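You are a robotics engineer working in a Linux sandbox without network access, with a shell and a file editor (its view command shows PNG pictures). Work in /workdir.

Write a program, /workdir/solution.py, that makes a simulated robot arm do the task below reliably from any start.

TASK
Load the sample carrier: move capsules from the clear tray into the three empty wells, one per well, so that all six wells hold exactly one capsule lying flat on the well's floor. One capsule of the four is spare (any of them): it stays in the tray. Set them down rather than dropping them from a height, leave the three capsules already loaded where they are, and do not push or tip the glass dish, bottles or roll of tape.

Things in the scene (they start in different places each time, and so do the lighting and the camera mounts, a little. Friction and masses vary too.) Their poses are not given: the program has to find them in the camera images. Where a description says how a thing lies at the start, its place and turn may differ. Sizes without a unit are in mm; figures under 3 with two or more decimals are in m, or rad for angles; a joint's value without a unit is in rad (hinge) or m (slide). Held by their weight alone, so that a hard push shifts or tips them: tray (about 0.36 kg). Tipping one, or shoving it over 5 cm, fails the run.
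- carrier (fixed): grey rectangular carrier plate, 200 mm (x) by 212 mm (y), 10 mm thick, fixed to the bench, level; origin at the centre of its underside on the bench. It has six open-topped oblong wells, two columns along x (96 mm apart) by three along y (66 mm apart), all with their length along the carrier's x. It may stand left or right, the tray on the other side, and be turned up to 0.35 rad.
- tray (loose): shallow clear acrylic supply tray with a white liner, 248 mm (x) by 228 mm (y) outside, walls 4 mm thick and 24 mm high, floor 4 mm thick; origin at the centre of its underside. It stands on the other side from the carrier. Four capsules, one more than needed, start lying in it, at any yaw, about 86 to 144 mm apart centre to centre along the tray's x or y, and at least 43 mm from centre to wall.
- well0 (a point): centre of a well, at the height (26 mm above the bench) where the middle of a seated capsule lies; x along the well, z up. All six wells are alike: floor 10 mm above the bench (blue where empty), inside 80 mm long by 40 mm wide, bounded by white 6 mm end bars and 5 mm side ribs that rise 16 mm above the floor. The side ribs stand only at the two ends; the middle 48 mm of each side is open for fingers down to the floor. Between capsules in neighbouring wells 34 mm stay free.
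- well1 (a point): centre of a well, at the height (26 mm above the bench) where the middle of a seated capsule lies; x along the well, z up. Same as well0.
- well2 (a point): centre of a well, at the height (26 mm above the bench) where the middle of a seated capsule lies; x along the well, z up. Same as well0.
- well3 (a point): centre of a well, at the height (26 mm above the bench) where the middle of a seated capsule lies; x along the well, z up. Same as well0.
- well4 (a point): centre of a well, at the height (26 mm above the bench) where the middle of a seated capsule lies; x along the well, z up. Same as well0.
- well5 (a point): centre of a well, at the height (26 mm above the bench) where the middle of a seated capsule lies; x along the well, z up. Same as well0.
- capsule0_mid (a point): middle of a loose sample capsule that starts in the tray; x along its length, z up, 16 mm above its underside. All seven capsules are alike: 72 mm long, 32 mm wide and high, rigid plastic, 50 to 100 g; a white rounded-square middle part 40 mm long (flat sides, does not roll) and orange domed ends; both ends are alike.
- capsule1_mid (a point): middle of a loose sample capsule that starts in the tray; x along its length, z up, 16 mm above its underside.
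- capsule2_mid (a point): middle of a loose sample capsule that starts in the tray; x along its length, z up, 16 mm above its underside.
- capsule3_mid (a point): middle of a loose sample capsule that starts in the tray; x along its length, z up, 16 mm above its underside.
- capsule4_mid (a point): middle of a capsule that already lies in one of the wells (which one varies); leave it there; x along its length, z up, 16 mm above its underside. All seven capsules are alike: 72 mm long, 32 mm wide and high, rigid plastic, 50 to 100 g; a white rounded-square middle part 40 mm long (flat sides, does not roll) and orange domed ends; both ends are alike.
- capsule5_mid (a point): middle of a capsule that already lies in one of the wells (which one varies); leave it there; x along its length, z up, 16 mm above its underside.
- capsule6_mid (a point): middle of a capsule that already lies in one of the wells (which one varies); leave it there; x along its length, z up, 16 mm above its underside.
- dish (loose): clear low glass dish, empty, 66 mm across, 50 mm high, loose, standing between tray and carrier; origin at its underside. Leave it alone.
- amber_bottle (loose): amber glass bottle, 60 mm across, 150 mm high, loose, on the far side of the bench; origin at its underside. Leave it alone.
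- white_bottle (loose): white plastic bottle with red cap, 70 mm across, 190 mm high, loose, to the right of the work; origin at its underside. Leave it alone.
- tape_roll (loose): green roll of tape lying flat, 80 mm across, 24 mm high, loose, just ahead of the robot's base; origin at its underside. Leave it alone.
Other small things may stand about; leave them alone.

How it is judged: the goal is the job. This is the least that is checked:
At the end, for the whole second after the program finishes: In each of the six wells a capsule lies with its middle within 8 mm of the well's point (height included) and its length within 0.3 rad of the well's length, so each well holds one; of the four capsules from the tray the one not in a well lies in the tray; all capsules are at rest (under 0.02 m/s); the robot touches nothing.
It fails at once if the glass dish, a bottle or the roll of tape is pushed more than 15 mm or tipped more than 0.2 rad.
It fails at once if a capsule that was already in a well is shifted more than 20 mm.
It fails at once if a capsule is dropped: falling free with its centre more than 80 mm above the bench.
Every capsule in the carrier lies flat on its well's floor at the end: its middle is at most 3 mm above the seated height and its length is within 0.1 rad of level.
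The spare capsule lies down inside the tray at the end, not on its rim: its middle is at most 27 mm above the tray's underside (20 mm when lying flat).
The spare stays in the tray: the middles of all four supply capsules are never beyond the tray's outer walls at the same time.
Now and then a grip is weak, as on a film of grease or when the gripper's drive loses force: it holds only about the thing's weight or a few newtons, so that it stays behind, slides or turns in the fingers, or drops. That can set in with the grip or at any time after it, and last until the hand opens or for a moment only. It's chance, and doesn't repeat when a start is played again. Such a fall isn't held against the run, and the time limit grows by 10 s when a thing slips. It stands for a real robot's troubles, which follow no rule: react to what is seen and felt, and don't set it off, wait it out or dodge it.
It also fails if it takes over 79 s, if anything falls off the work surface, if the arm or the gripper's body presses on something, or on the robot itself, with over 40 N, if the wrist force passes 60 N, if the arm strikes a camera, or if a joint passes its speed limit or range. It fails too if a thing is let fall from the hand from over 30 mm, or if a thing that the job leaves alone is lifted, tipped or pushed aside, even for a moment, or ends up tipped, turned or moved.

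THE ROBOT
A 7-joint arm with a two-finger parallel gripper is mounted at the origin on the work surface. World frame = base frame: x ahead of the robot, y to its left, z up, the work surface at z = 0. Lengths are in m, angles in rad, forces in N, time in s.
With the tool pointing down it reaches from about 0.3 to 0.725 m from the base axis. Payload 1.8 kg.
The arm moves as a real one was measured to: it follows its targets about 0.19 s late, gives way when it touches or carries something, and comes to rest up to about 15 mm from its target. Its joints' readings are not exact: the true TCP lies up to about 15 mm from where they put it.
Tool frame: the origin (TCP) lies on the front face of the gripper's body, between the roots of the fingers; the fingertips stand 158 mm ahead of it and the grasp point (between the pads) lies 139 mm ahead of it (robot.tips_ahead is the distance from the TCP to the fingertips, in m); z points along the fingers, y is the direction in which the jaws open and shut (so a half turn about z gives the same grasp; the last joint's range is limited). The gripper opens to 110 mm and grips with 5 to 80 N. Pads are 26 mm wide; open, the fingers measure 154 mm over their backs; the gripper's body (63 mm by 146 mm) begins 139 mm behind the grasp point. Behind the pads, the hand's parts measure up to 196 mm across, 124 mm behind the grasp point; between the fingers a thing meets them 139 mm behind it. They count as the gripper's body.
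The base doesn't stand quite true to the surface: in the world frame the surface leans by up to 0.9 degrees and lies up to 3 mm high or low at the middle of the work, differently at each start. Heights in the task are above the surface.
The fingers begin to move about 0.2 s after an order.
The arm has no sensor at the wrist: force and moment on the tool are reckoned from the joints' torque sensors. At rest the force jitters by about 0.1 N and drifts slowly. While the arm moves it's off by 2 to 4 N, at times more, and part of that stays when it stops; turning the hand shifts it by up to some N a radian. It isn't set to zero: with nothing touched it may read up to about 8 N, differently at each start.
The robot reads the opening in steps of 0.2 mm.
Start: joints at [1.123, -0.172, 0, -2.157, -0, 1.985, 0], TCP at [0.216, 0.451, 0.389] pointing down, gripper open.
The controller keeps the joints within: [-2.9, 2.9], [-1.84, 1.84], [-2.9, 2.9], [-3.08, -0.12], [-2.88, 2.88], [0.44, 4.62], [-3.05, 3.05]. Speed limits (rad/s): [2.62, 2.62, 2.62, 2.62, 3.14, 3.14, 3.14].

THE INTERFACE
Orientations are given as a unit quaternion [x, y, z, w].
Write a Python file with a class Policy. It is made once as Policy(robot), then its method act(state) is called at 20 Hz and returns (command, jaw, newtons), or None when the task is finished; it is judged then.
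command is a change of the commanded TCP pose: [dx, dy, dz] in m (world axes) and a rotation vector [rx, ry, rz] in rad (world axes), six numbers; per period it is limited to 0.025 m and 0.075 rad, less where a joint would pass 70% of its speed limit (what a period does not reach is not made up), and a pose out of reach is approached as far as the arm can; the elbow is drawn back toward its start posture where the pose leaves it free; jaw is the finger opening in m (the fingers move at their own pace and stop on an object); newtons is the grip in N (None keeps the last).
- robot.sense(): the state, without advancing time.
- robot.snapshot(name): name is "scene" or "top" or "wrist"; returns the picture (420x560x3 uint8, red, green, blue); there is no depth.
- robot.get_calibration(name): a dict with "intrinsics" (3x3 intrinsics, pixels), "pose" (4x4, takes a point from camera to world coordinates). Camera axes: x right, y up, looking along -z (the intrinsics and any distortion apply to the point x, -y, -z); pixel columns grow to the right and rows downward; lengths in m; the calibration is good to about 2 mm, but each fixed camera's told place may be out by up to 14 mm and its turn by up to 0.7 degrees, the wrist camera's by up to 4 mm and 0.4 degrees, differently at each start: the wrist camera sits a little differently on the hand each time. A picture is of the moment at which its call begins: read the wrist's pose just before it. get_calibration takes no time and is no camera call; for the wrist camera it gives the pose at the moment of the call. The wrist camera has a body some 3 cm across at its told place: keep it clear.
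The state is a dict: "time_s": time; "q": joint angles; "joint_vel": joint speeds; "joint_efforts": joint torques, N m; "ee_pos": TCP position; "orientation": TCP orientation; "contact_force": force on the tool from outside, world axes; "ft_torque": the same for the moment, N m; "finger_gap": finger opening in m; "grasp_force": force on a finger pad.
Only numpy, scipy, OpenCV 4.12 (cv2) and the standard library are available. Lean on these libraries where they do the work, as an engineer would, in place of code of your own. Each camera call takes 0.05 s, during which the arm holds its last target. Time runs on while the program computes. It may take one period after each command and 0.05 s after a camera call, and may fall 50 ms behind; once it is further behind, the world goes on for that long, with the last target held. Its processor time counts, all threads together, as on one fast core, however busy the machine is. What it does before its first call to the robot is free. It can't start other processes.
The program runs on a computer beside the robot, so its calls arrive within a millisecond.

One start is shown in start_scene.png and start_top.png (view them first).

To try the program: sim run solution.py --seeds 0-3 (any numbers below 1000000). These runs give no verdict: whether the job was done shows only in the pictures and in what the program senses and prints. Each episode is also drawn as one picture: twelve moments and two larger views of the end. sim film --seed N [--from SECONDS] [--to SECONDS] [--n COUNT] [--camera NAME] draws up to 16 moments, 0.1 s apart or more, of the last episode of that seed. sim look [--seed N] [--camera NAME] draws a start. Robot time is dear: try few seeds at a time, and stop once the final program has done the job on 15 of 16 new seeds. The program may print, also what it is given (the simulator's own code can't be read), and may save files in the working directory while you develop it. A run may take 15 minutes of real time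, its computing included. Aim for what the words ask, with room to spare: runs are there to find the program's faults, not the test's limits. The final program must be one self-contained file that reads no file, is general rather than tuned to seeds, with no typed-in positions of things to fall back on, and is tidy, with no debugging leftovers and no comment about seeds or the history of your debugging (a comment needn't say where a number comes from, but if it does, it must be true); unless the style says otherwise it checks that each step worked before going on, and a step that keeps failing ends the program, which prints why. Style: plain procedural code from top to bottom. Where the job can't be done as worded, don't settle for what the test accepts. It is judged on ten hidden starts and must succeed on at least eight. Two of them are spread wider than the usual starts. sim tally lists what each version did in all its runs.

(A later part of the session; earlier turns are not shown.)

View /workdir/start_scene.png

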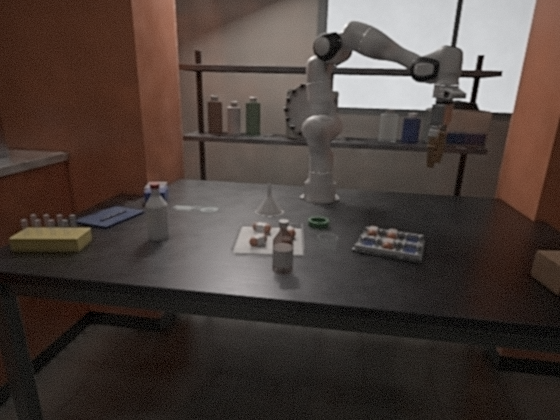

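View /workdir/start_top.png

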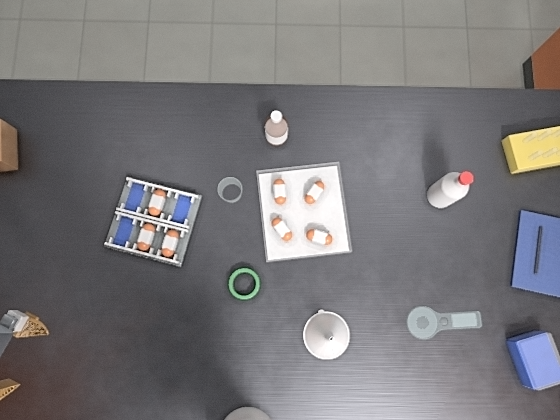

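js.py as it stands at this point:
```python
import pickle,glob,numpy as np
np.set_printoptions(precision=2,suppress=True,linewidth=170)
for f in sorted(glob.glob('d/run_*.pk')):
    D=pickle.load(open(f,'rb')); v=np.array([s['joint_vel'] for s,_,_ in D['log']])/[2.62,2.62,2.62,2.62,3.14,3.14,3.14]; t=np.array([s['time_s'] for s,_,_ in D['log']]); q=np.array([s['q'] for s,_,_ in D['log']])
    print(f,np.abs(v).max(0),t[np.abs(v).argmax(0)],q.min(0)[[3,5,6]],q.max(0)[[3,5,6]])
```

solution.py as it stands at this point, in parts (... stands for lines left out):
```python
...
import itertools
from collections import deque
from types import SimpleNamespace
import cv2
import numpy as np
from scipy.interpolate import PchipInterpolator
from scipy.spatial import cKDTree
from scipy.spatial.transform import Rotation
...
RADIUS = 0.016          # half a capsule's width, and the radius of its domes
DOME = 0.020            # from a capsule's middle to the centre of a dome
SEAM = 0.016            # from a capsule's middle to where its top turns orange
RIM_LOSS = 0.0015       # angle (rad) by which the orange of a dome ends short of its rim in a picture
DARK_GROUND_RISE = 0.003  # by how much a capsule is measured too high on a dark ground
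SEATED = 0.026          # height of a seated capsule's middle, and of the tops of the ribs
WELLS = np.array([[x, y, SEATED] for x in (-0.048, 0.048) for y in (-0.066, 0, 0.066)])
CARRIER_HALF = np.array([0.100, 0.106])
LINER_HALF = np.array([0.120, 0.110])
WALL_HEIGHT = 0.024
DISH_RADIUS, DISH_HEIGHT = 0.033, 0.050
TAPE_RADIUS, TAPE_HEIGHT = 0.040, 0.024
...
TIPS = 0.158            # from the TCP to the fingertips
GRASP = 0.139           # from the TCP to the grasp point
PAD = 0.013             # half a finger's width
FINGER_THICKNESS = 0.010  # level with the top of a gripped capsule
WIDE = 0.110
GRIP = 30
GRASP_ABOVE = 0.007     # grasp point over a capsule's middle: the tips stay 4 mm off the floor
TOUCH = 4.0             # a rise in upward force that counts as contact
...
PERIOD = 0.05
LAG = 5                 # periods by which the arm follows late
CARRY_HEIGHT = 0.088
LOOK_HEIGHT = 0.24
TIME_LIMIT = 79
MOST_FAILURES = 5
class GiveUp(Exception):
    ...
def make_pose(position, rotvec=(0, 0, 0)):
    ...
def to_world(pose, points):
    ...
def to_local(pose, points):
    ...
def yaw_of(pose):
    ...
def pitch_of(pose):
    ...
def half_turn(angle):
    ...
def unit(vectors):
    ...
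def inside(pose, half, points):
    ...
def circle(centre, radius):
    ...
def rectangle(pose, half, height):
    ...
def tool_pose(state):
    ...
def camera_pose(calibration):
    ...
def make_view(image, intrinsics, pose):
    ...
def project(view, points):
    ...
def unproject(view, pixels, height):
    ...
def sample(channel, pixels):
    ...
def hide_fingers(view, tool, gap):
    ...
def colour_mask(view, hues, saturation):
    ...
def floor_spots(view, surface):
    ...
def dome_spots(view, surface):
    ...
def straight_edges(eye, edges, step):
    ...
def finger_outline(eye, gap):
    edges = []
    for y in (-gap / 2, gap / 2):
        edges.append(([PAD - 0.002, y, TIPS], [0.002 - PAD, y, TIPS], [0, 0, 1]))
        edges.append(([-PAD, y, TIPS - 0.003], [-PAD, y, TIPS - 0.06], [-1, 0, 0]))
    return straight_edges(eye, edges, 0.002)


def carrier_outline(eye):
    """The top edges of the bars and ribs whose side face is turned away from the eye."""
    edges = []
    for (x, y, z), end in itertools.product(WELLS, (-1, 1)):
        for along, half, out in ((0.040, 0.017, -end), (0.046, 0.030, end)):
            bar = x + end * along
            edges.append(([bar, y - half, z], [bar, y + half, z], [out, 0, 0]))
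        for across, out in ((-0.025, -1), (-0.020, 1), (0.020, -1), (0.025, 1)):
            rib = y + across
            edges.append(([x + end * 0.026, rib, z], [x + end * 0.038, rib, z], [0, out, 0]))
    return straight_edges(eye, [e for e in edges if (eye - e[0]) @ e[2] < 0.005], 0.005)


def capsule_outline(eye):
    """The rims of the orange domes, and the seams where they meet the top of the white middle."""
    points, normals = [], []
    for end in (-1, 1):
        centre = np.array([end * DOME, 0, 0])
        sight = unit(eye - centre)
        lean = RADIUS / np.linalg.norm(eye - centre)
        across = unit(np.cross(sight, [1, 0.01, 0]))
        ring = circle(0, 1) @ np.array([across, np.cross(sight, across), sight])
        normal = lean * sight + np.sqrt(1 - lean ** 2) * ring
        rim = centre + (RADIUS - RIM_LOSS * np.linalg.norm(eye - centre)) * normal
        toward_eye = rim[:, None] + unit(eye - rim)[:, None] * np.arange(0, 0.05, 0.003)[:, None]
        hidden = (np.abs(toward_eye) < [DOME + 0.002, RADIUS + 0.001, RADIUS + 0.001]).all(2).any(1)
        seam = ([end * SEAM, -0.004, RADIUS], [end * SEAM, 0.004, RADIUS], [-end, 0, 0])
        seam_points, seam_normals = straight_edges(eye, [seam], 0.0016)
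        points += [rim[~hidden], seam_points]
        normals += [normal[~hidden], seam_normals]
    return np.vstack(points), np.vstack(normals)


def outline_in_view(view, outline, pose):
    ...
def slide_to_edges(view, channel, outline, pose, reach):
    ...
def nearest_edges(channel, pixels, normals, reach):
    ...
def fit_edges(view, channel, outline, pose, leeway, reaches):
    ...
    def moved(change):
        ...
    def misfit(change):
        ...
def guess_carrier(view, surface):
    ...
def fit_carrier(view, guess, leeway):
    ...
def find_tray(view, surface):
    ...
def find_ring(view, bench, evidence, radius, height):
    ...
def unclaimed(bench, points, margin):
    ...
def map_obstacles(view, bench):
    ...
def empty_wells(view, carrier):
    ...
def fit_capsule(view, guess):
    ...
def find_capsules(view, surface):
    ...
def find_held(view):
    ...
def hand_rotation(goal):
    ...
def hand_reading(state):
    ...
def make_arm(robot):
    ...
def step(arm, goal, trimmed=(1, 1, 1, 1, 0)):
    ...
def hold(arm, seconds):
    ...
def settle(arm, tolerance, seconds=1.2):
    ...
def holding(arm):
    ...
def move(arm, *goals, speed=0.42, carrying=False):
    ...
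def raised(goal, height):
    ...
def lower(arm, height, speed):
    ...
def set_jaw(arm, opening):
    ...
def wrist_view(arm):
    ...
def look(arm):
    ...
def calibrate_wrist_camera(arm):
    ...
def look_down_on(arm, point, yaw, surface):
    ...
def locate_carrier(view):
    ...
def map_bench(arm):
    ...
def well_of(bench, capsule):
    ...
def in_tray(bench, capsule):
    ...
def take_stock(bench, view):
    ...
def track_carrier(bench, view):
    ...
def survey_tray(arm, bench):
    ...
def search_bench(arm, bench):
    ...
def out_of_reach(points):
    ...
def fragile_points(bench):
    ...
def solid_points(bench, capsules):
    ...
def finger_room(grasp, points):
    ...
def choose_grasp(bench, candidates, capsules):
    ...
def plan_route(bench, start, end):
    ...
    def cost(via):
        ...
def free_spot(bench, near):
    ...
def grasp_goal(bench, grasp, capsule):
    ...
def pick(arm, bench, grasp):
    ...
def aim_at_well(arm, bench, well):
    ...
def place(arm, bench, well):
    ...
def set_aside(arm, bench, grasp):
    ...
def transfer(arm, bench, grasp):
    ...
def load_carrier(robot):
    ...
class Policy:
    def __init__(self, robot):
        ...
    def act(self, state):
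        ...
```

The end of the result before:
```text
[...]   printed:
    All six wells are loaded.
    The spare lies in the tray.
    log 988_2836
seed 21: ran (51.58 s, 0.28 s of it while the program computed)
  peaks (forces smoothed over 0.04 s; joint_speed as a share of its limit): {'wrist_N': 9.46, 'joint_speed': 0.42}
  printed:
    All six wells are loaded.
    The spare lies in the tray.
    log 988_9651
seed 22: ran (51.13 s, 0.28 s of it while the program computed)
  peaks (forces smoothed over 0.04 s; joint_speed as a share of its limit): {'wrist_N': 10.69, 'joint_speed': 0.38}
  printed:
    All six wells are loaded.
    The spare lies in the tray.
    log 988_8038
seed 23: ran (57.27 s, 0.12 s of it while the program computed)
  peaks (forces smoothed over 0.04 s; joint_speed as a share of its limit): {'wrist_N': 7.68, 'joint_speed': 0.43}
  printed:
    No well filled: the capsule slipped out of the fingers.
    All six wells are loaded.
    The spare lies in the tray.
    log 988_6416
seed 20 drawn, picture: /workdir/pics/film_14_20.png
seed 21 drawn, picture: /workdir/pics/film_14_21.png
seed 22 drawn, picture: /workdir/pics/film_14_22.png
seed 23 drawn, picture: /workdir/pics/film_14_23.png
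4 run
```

```bash
cd /workdir; for t in 2836 9651 8038 6416; do echo == $t; grep -E "lower|held|choose|PLACE t|strays [1-9]" d/run_988_$t.txt;  tail -12 d/run_988_$t.txt | grep -E "^ +[0-9] "; done; grep -B12 -A22 "PLACE the" d/run_988_6416.txt; python3 js.py
```

View /workdir/pics/film_14_23.png

```text
== 2836
  5.0 choose 0.056 0 0
  8.2 lower False 1.05 want 27.5 [ 475.2  227.7   29.3 -280.4   15.4] goal [ 475.4  228.3   27.5 -278.7    0. ]
 12.1 held [  -0.     0.3 -148.    -3.1    0.3] gap 0.030227 # 5
 13.5 held [   0.1   -0.6 -146.9    0.6    3.1] gap 0.030227 # 6
 15.5 lower True 0.9 want 29.2 [ 571.3 -245.    42.    -2.     6. ] goal [ 571.3 -243.5   41.8   -2.7    0. ]
 20.0 choose 0.056 0 0
 24.2 lower False 1.05 want 28.7 [581.1 256.6  30.8 225.    8.9] goal [581.1 255.9  28.7 226.5   0. ]
 28.1 held [  -0.1    0.2 -146.7   -1.4    0.4] gap 0.030227 # 10
 29.5 held [   0.1   -0.4 -145.9    0.7    1.6] gap 0.030227 # 11
 31.4 lower True 0.9 want 27.4 [ 571.4 -177.1   40.4   -4.     7. ] goal [ 571.  -177.2   40.2   -1.5    0. ]
 35.9 choose 0.056 0 0
 40.4 lower False 1.05 want 27.6 [  539.2   341.2    30.  -1110.4    -7.2] goal [  538.5   342.4    27.6 -1110.5     0. ]
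 44.4 held [  -1.9   -0.5 -145.4    0.5    4. ] gap 0.030408 # 15
 45.8 held [  -1.9   -0.3 -146.1   -0.3    2.6] gap 0.030408 # 16
 47.5 lower True 0.8 want 25.1 [ 572.2 -110.5   40.1    5.5   11.2] goal [ 572.4 -110.6   40.6    8.4    0. ]
        5 [-0.6 -1.4  1.1 -0.5  0.8] 
        4 [-0.5 -0.5  2.7 -0.5 -0.7] 
        3 [-0.8 -0.7  0.9 -1.   1.6] 
        2 [ 0.7 -1.5  2.1  0.   2.4] 
        1 [ 0.5 -0.3  0.2 -0.2  2.5] 
        0 [ 0.4  0.4  0.7 -0.6  4.2]
== 9651
  4.2 choose 0.056 0 0
  8.0 lower False 1.05 want 30.5 [  454.3   -48.3    31.8 -1671.1    -8.9] goal [  455.4   -48.3    30.5 -1671.8     0. ]
 12.1 held [  -0.4   -0.6 -143.5   -0.4    3.6] gap 0.030227 # 5
 13.5 held [   0.1   -0.6 -142.5   -0.     2.7] gap 0.030227 # 6
 15.6 lower True 0.95 want 22.8 [ 487.2  399.3   36.3 -300.3   -6.5] goal [ 485.4  398.9   36.4 -300.1    0. ]
 20.1 choose 0.056 0 0
 24.2 lower False 1.05 want 30.1 [  577.3   -78.2    32.  -1028.2     7.2] goal [  576.8   -79.5    30.1 -1028.      0. ]
 27.8 held [   0.2   -0.3 -144.5   -1.1   -0.6] gap 0.030589 # 10
 29.3 held [   0.6   -0.6 -143.5    0.5   -0.3] gap 0.030589 # 11
 31.3 lower True 0.9 want 22.5 [ 560.7  307.3   35.  -312.8   -1.4] goal [ 558.6  306.9   35.  -309.     0. ]
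 35.9 choose 0.056 0 0
 39.8 lower False 1.05 want 32.0 [ 550.  -147.3   33.6 -727.1   10.8] goal [ 549.3 -148.5   32.  -727.1    0. ]
 43.5 held [   0.    -0.5 -144.6   -0.3    1.9] gap 0.030227 # 15
 44.3 held [   0.6   -0.5 -143.4    0.1    1. ] gap 0.030227 # 16
 46.0 lower True 0.8 want 21.8 [ 447.7  271.4   37.5 -299.3   12.6] goal [ 447.6  271.6   37.3 -301.2    0. ]
        4 [ 1.8  0.6  1.6 -0.5  1.7] 
        5 [-0.5 -1.5  1.2  0.7  2.1] 
        3 [-0.4  0.6  2.1  0.6  0.7] 
        2 [ 2.6 -0.8  1.7  1.7  7. ] 
        1 [ 0.9 -0.5  2.6  2.   6. ] 
        0 [2.  0.6 4.8 0.9 5.4]
== 8038
  4.7 choose 0.056 0 0
  7.9 lower False 1.05 want 29.0 [ 464.9  217.2   30.6 1040.5    3.4] goal [ 465.6  217.2   29.  1041.4    0. ]
 11.7 held [   1.7    0.1 -146.1    0.    -1.4] gap 0.030227 # 5
 13.2 held [   1.8   -0.1 -145.3    0.5   -0.4] gap 0.030227 # 6
 15.0 lower True 0.7 want 17.5 [ 546.3 -226.5   38.9   86.7    4.6] goal [ 546.7 -224.6   38.6   88.3    0. ]
 19.4 choose 0.056 0 0
 23.7 lower False 1.05 want 27.8 [ 553.3  233.1   29.5 1064.8   15.3] goal [ 552.5  233.3   27.8 1061.     0. ]
 27.3 held [   0.8    0.1 -144.7   -0.3    2.2] gap 0.030227 # 10
 28.1 held [   1.     0.1 -144.2    0.6    1.3] gap 0.030227 # 11
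 30.0 lower True 0.9 want 24.2 [ 447.3 -170.2   36.2   91.8   12.9] goal [ 447.4 -170.3   36.3   92.4    0. ]
 34.3 choose 0.056 0 0
 38.1 lower False 1.05 want 28.1 [422.9 289.7  30.1 505.   12.5] goal [423.2 289.3  28.1 503.8   0. ]
 41.8 held [   0.3    0.2 -146.3   -0.8   -4.6] gap 0.030227 # 15
 43.2 held [   0.6    0.  -145.    -0.3   -2.3] gap 0.030227 # 16
 45.2 lower True 0.85 want 23.6 [ 543.9 -160.6   37.8   90.     7.2] goal [ 542.8 -159.8   37.7   96.9    0. ]
        5 [-0.4 -0.8  0.2  0.5 -1.8] 
        4 [-0.3 -1.6  2.8  0.3 -2.2] 
        3 [-2.5  0.6  2.8 -0.6 -2.6] 
        2 [ 0.4 -0.8 -0.7  1.8  2.2] 
        1 [ 1.  -1.1  1.4 -0.4  2.6] 
        0 [0.7 0.9 1.5 0.1 2.7]
        2 [ 0.6  9.8  1.8 -0.7  1.9] 
== 6416
  4.2 choose 0.056 0 0
  7.6 lower False 1.05 want 32.5 [ 546.4 -159.5   33.9  769.1   14.4] goal [ 546.5 -161.1   32.5  767.3    0. ]
  8.7 PLACE the capsule slipped out of the fingers
 10.5 choose 0.056 0 0
 14.1 lower False 1.05 want 32.2 [ 548.1 -161.9   34.3  752.6   -1.1] goal [ 548.3 -161.9   32.2  753.1    0. ]
 17.7 held [   3.    -0.7 -143.3    0.7    2.2] gap 0.030408 # 7
 19.2 held [   3.1   -0.7 -143.     0.2    1.9] gap 0.030408 # 8
 21.1 lower True 0.85 want 22.5 [ 549.9  244.3   38.3 -289.3   11.9] goal [ 547.7  243.4   38.  -288.6    0. ]
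 25.6 choose 0.056 0 0
 29.8 lower False 1.05 want 32.4 [ 633.9 -191.3   35.2  283.1    4.8] goal [ 632.6 -192.4   32.4  285.2    0. ]
 33.3 held [   0.5   -0.6 -146.9    0.1    4.1] gap 0.030046 # 12
 34.7 held [   0.5   -0.5 -147.3   -0.8    2.4] gap 0.030046 # 13
 36.7 lower True 0.9 want 29.0 [ 644.   216.5   42.  -279.3    7.4] goal [ 642.7  215.6   41.7 -280.2    0. ]
 41.4 choose 0.056 0 0
 44.6 lower False 1.05 want 34.0 [ 540.7 -240.3   35.7 -126.6   12.7] goal [ 540.3 -240.5   34.  -124.9    0. ]
 48.0 held [   0.5   -0.4 -145.    -0.6   -1.1] gap 0.030227 # 17
 49.4 held [   0.5   -0.5 -144.7   -0.3   -0. ] gap 0.030227 # 18
 51.3 lower True 0.85 want 25.4 [ 626.3  152.    39.8 -279.2    5.1] goal [ 624.9  151.7   39.5 -285.     0. ]
        5 [-0.2 -0.9  0.2 -0.1  0.7] 
        4 [1.  0.4 1.  1.5 2.3] 
        3 [ 0.8  0.5  0.9 -0.2  3.9] 
        2 [ 0.4 -0.8 -0.3  1.2  4.4] 
        1 [ 2.4  0.9  1.5 -0.9  2.7] 
        0 [ 0.5  0.2 -0.5 -0.6  4. ]
        None [ 539.  -243.4   25.1  -11.9    1.8] 
        None [ 625.8 -283.1   25.6 -127.1   -1.2] 
        None [ 545.1 -161.7   20.7   77.     1.8] 
        None [ 633.8 -195.8   23.2   28.2    1.3]
  4.2 choose 0.056 0 0
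  4.2 grasp_goal [ 545.1 -161.7   20.7   77.     1.8]
  5.7 settle (0.005,) 0.25 [-2.9 -0.8 -3.   0.3 26.1] trim [ 1.9  0.9 -0.  15.5  0. ]
  5.7 grasp_goal [ 546.5 -161.1   25.5   76.7    2.5]
  6.6 settle (0.002, 0.8) 0.45 [-1.1 -1.3 -0.2  5.8 18.6] trim [ 2.8  1.9 -1.3 -8.9  0. ]
  7.6 lower False 1.05 want 32.5 [ 546.4 -159.5   33.9  769.1   14.4] goal [ 546.5 -161.1   32.5  767.3    0. ]
  8.0 jaw 0 0.35 0.030408 29.943137840091367
  8.7 PICK None
  8.7 PLACE the capsule slipped out of the fingers
 10.5 settle (0.008,) 0.1 [ 0.1  2.7 -4.5 45.  -8.9] trim [ -5.   -1.5  -0.9 -10.    0. ]
 10.5 tray [ 590.  -222.6   12.2  -21.5    0. ]
 10.5 stock # 5 empty [1, 3, 4] strays 0 
        None [ 538.4 -244.2   25.1  -12.5    2.6] 
        None [ 625.3 -284.    24.9 -127.3   -1.5] 
        None [ 547.  -163.2   22.5   74.1    0. ] 
        None [ 633.3 -196.4   23.6   28.7    0.4]
 10.5 choose 0.056 0 0
 10.5 grasp_goal [ 547.  -163.2   22.5   74.1    0. ]
 12.3 settle (0.005,) 0.55 [ 0.3 -1.   2.6  0.3 -7.1] trim [ 0.6 -3.2  1.2  8.1  0. ]
 12.3 grasp_goal [ 548.3 -161.9   25.2   75.3    2.2]
 13.1 settle (0.002, 0.8) 0.35 [-1.6  0.5  0.4 -3.  -1.1] trim [ 1.3 -2.2 -0.7 13.   0. ]
 14.1 lower False 1.05 want 32.2 [ 548.1 -161.9   34.3  752.6   -1.1] goal [ 548.3 -161.9   32.2  753.1    0. ]
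 14.5 jaw 0 0.35 0.030408 29.90474167058437
 15.3 PICK None
 17.7 settle (0.005, 1.0) 0.5 [-0.3 -2.7  0.  -8.2  9.9] trim [-4.7 -4.3  3.5 -5.1  0. ]
 17.7 held [   3.    -0.7 -143.3    0.7    2.2] gap 0.030408 # 7
 17.7 carrier [597.6 227.4   9.1 -28.7  -3.4] # 7
 17.7 place_goal [ 548.1  242.9   38.3 -293.3    0. ]
 19.2 settle (0.0015, 1.0) 1.0 [-1.1 -0.6  1.5  1.6 12.9] trim [ 4.6  1.  -0.6 -8.8  0. ]
 19.2 held [   3.1   -0.7 -143.     0.2    1.9] gap 0.030408 # 8
 19.2 carrier [597.3 227.9   8.7 -28.7  -3.2] # 8
d/run_988_2836.pk [0.27 0.31 0.22 0.35 0.09 0.27 0.47] [ 1.67 20.77  3.67 17.47  1.52 49.07 42.72] [-2.54  1.94 -0.48] [-1.83  2.5   1.7 ]
d/run_988_6416.pk [0.19 0.3  0.15 0.31 0.04 0.29 0.43] [16.47 26.32 54.67 38.67 26.12  9.52 16.47] [-2.16  1.88 -1.09] [-1.55  2.44  0.74]
d/run_988_8038.pk [0.28 0.3  0.26 0.33 0.1  0.29 0.38] [ 1.6  20.34  3.64 16.99  1.45 31.59  5.44] [-2.57  1.92 -0.62] [-1.94  2.55  0.22]
d/run_988_9651.pk [0.18 0.37 0.17 0.25 0.1  0.29 0.41] [ 3.43 36.63 49.33 10.73 36.58 47.53  5.33] [-2.53  1.93 -0.  ] [-1.73  2.57  1.58]
```

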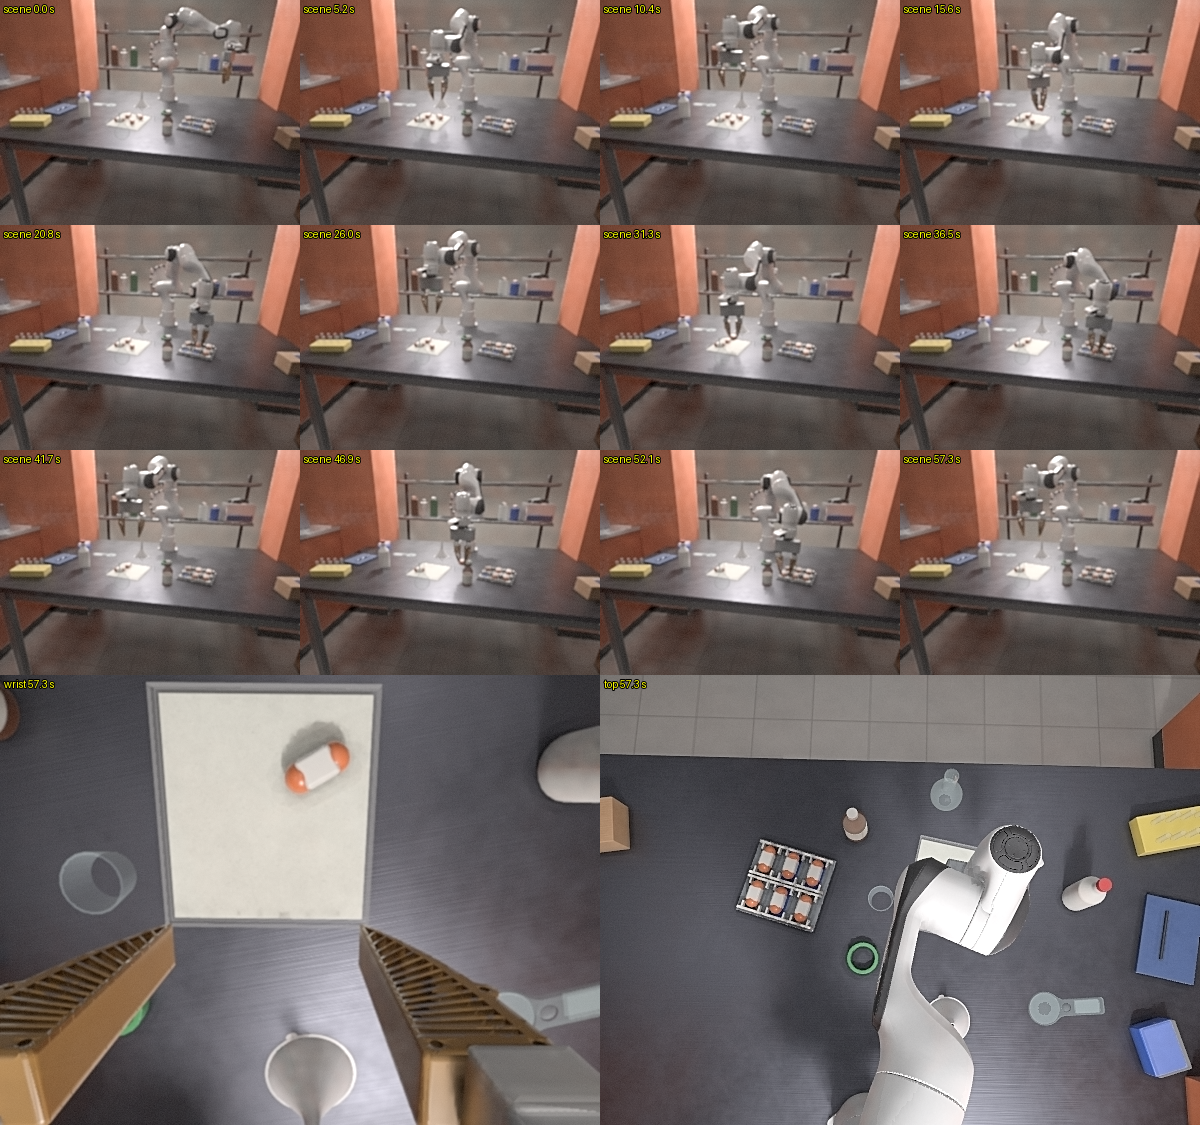

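```bash
cd /workdir; grep -E "carrier|place_goal" d/run_988_8038.txt; cat > t7.py <<'E'
import solution as S
from solution import *
import pickle,glob,sys
np.set_printoptions(precision=1,suppress=True,linewidth=170)
outs=[]
for f in sorted(glob.glob('d/run_*.pk')+glob.glob('d/old/*.pk')):
    D=pickle.load(open(f,'rb'))
    def V(i):
        s=D['shots'][i]; v=make_view(s['im'],s['K'],s['pose']); v.tool=tool_pose(s['st']); hide_fingers(v,v.tool,s['st']['finger_gap']); return v
    C0=locate_carrier(V(2)); row=[]
    for e in D['ev']:
        if ' held ' in e:
            i=int(e.split('#')[1]); v=V(i); held=find_held(v)
            ends = project(v, to_world(held, [[-DOME, 0, 0], [DOME, 0, 0]])).astype(int)
            cv2.line(v.free, ends[0], ends[1], 0, int(2.6 * RADIUS * v.K[0, 0] / to_local(v.pose, held[:3, 3])[2]))
            C=slide_to_edges(v,v.white,carrier_outline,C0,12); C,sh=fit_edges(v,v.white,carrier_outline,C,[.005,.005,.005,.003,.003,.02],(5,3,2))
            w=WELLS[np.linalg.norm(WELLS-to_local(C,held[:3,3]),axis=1).argmin()]
            row.append(np.r_[(to_world(C,w)-to_world(C0,w))*1000,sh*100])
            if '8038' in f or '4646' in f:
                o=D['shots'][i]['im'][...,::-1].copy()
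                for p in outline_in_view(v,carrier_outline,C)[1]: cv2.circle(o,tuple(np.int32(np.round(p*16))),10,(0,255,0),-1,cv2.LINE_AA,4)
                outs.append(o)
    print(f);print(np.array(row).T)
cv2.imwrite('m.png',cv2.resize(np.hstack([outs[6][100:],outs[7][100:]]),None,fx=1.8,fy=1.8,interpolation=cv2.INTER_CUBIC))
E
python3 t7.py
```

View /workdir/m.png

```text
  2.8 carrier [ 496.2 -169.6   10.9    9.5    1.5] # 2
 11.7 carrier [ 494.6 -163.9    2.2    9.4    1.4] # 5
 11.7 place_goal [ 547.4 -225.6   34.3   93.2    0. ]
 13.2 carrier [ 494.2 -163.2    1.3    9.4    1.3] # 6
 13.2 place_goal [ 546.7 -224.6   32.5   88.3    0. ]
 17.4 carrier [ 495.  -170.6   10.8    9.1    1.2] # 7
 27.3 carrier [ 495.6 -166.1    7.3    9.8    1.1] # 10
 27.3 place_goal [ 447.4 -171.1   39.9  101.7    0. ]
 28.1 carrier [ 495.9 -165.3    7.3    9.8    0.9] # 11
 28.1 place_goal [ 447.4 -170.3   39.2   92.4    0. ]
 32.2 carrier [ 495.4 -170.4    9.3    9.2    0.7] # 12
 41.8 carrier [ 495.5 -164.7    6.3    9.5    0.7] # 15
 41.8 place_goal [ 543.1 -160.4   40.2  103.9    0. ]
 43.2 carrier [ 495.5 -164.2    6.4    9.4    0.6] # 16
 43.2 place_goal [ 542.8 -159.8   38.6   96.9    0. ]
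 47.6 carrier [ 495.1 -170.7    9.7    9.2    0.5] # 17
d/old/run_988_1740.pk
[[ 1.3  1.4  0.9  1.   0.8  0.3]
 [ 2.1  2.2  4.9  5.2  4.3  4.1]
 [-0.7 -1.6 -1.5 -1.1  0.2 -4.2]
 [80.5 81.  91.3 97.5 76.6 71.7]]
d/old/run_988_2425.pk
[[ -1.5  -1.9   0.2   0.    0.2   0.1]
 [  4.4   4.2   0.8   1.8   2.4   2.3]
 [ -4.9  -4.8  -3.9  -4.2  -6.   -6. ]
 [ 97.2 100.   97.4  94.3  98.7  93.1]]
d/old/run_988_2737.pk
[[  0.4   0.6   0.2   0.6   0.1   0.2]
 [  4.9   4.9   2.9   3.7   5.1   5.3]
 [ -3.9  -3.3  -1.1  -1.4  -1.6  -1.5]
 [ 96.8  91.2  98.8 100.   96.2 100. ]]
d/old/run_988_3452.pk
[[  1.8   2.    1.5   1.8   1.6   1.7]
 [  3.2   3.3   4.7   4.9   3.5   3.9]
 [ -4.9  -5.   -2.7  -2.9  -2.3  -2.7]
 [100.   98.1  97.2 100.   98.1  98.7]]
d/old/run_988_4646.pk
[[ 0.5  0.5  1.1  1.3  0.4  0.5]
 [ 3.7  4.1  0.8  1.2  3.   3.5]
 [-6.6 -6.2 -1.9 -3.2 -1.8 -2. ]
 [85.  76.5 78.  85.2 83.4 82.1]]
d/old/run_988_9191.pk
[[  1.3   1.7   0.2   0.   -0.2  -0.1]
 [  3.7   3.9   3.5   3.7   5.1   5.5]
 [ -3.2  -3.2  -2.4  -3.5  -3.5  -3.4]
 [100.   96.2  98.   98.3  94.9 100. ]]
d/old/run_988_9494.pk
[[ -0.1  -0.   -0.8  -0.5  -0.6  -0.1]
 [  1.8   1.4   2.9   4.3   4.    3.6]
 [ -1.6  -2.1  -0.8  -1.4  -1.2  -0.6]
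 [100.   88.   98.7  98.9  98.8  91. ]]
d/old/run_988_957.pk
[[-2.  -2.2 -0.7 -0.8 -0.9 -1.1]
 [ 2.2  2.7 -0.2  0.4  1.7  1.7]
 [-2.6 -2.7 -2.4 -3.4 -6.2 -6.4]
 [80.1 76.8 79.2 82.4 79.2 80. ]]
d/old/run_988_9722.pk
[[-3.2 -3.6 -0.2 -0.6]
 [ 4.1  4.5  1.7  2.7]
 [-2.3 -2.7 -4.2 -4.5]
 [97.4 98.7 94.1 92.1]]
d/run_988_2836.pk
[[  0.9   0.9   0.5   0.6  -0.3  -0.3]
 [  4.2   4.3   4.5   4.9   4.6   5.4]
 [ -3.4  -3.4  -1.8  -1.9  -3.6  -3.3]
 [100.   91.4  97.8  95.2  89.7  95.6]]
d/run_988_6416.pk
[[ -0.5  -0.8   0.   -0.1   1.    1. ]
 [  1.8   2.3   2.6   2.9   2.1   2.2]
 [ -3.1  -3.5  -4.2  -4.6  -5.7  -5.4]
 [ 97.2  95.3 100.  100.   96.8  98.2]]
d/run_988_8038.pk
[[-1.6 -2.1 -0.6 -0.4 -1.  -0.9]
 [ 5.6  6.3  3.4  4.3  4.9  5.4]
 [-8.6 -9.1 -3.6 -3.4 -4.1 -3.7]
 [87.1 85.7 85.5 84.4 93.3 97.5]]
d/run_988_9651.pk
[[-2.1 -2.5 -0.5 -0.8  0.  -0.5]
 [ 2.4  2.8  1.8  2.4  0.5  1.6]
 [-3.4 -3.8 -5.4 -5.5 -4.1 -5.4]
 [97.5 98.7 95.6 97.6 86.7 95.3]]
```

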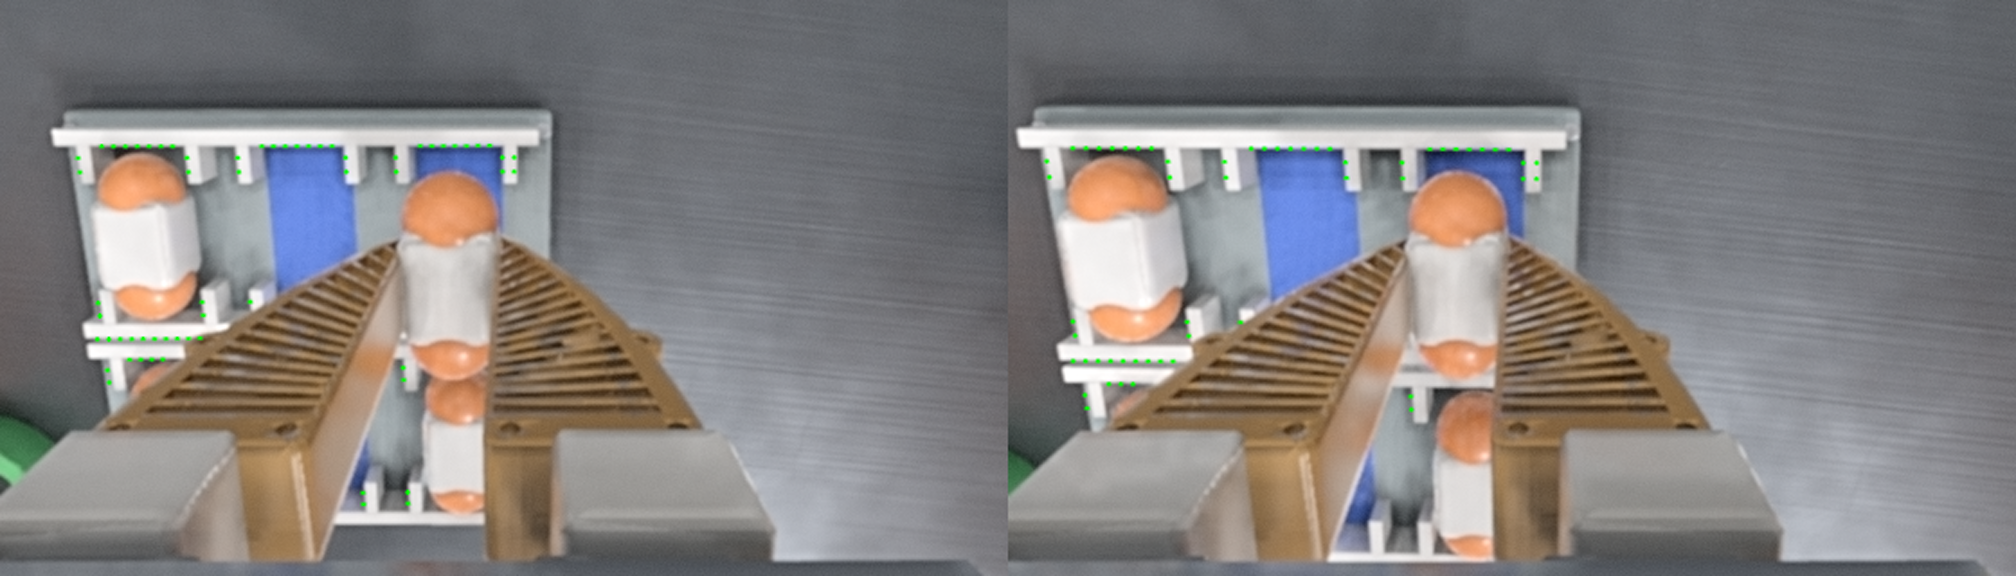

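```bash
cd /workdir; cat > t8.py <<'E'
import solution as S
from solution import *
import pickle,glob,sys,re
np.set_printoptions(precision=1,suppress=True,linewidth=190)
src=open('solution.py').read(); a=src.index('def carrier_outline'); b=src.index('def capsule_outline')
cases=[]
for f in sorted(glob.glob('d/run_*.pk')+glob.glob('d/old/*.pk')):
    if '9494' in f: continue
    D=pickle.load(open(f,'rb'))
    def V(i):
        s=D['shots'][i]; v=make_view(s['im'],s['K'],s['pose']); v.tool=tool_pose(s['st']); hide_fingers(v,v.tool,s['st']['finger_gap']); return v
    i=None
    for e in D['ev']:
        if ' held ' in e: i=int(e.split('#')[1])
        if 'lower' in e and i is not None:
            if 'True' in e:
                z=float(re.search(r'\[(.*?)\]',e).group(1).split()[2]); v=V(i); held=find_held(v)
                ends = project(v, to_world(held, [[-DOME, 0, 0], [DOME, 0, 0]])).astype(int)
                cv2.line(v.free, ends[0], ends[1], 0, int(2.6 * RADIUS * v.K[0, 0] / to_local(v.pose, held[:3, 3])[2]))
                cases.append((V(2),v,held,z))
            i=None
for thr,step_ in ((0.005,0.005),(0.06,0.005),(1,0.005),(1,0.003)):
    exec(src[a:b].replace('< 0.005], 0.005',f'< {thr}], {step_}'),S.__dict__); r=[];sh=[];dz=[]
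    for v0,v,held,z in cases:
        C0=locate_carrier(v0)
        if C0 is None: print('none'); continue
        C=slide_to_edges(v,v.white,S.carrier_outline,C0,12); C,s=fit_edges(v,v.white,S.carrier_outline,C,[.005,.005,.005,.003,.003,.02],(5,3,2))
        w=WELLS[np.linalg.norm(WELLS-to_local(C,held[:3,3]),axis=1).argmin()]
        r.append(z-1000*(to_world(C,w)[2]+to_local(v.tool,held[:3,3])[2]-GRASP)); sh.append(s); dz.append(1000*(to_world(C,w)-to_world(C0,w)))
    print(thr,step_,np.mean(r).round(2),np.std(r).round(2),np.min(r).round(1),np.max(r).round(1),'share',np.min(sh).round(2),np.mean(sh).round(2),np.mean(dz,0),np.std(dz,0))
E
python3 t8.py
```

```text
0.005 0.005 -0.79 2.12 -4.6 6.2 share 0.72 0.92 [-0.1  3.5 -3.9] [1.3 1.4 1.6]
0.06 0.005 -0.78 1.2 -2.8 3.9 share 0.71 0.91 [ 0.2  3.4 -3.5] [1.4 1.5 1.3]
1 0.005 -0.22 0.94 -2.1 1.6 share 0.78 0.9 [ 0.2  3.5 -2.9] [1.3 1.5 1. ]
1 0.003 -0.27 0.98 -2.5 1.4 share 0.8 0.9 [ 0.2  3.5 -2.7] [1.3 1.5 0.9]
```

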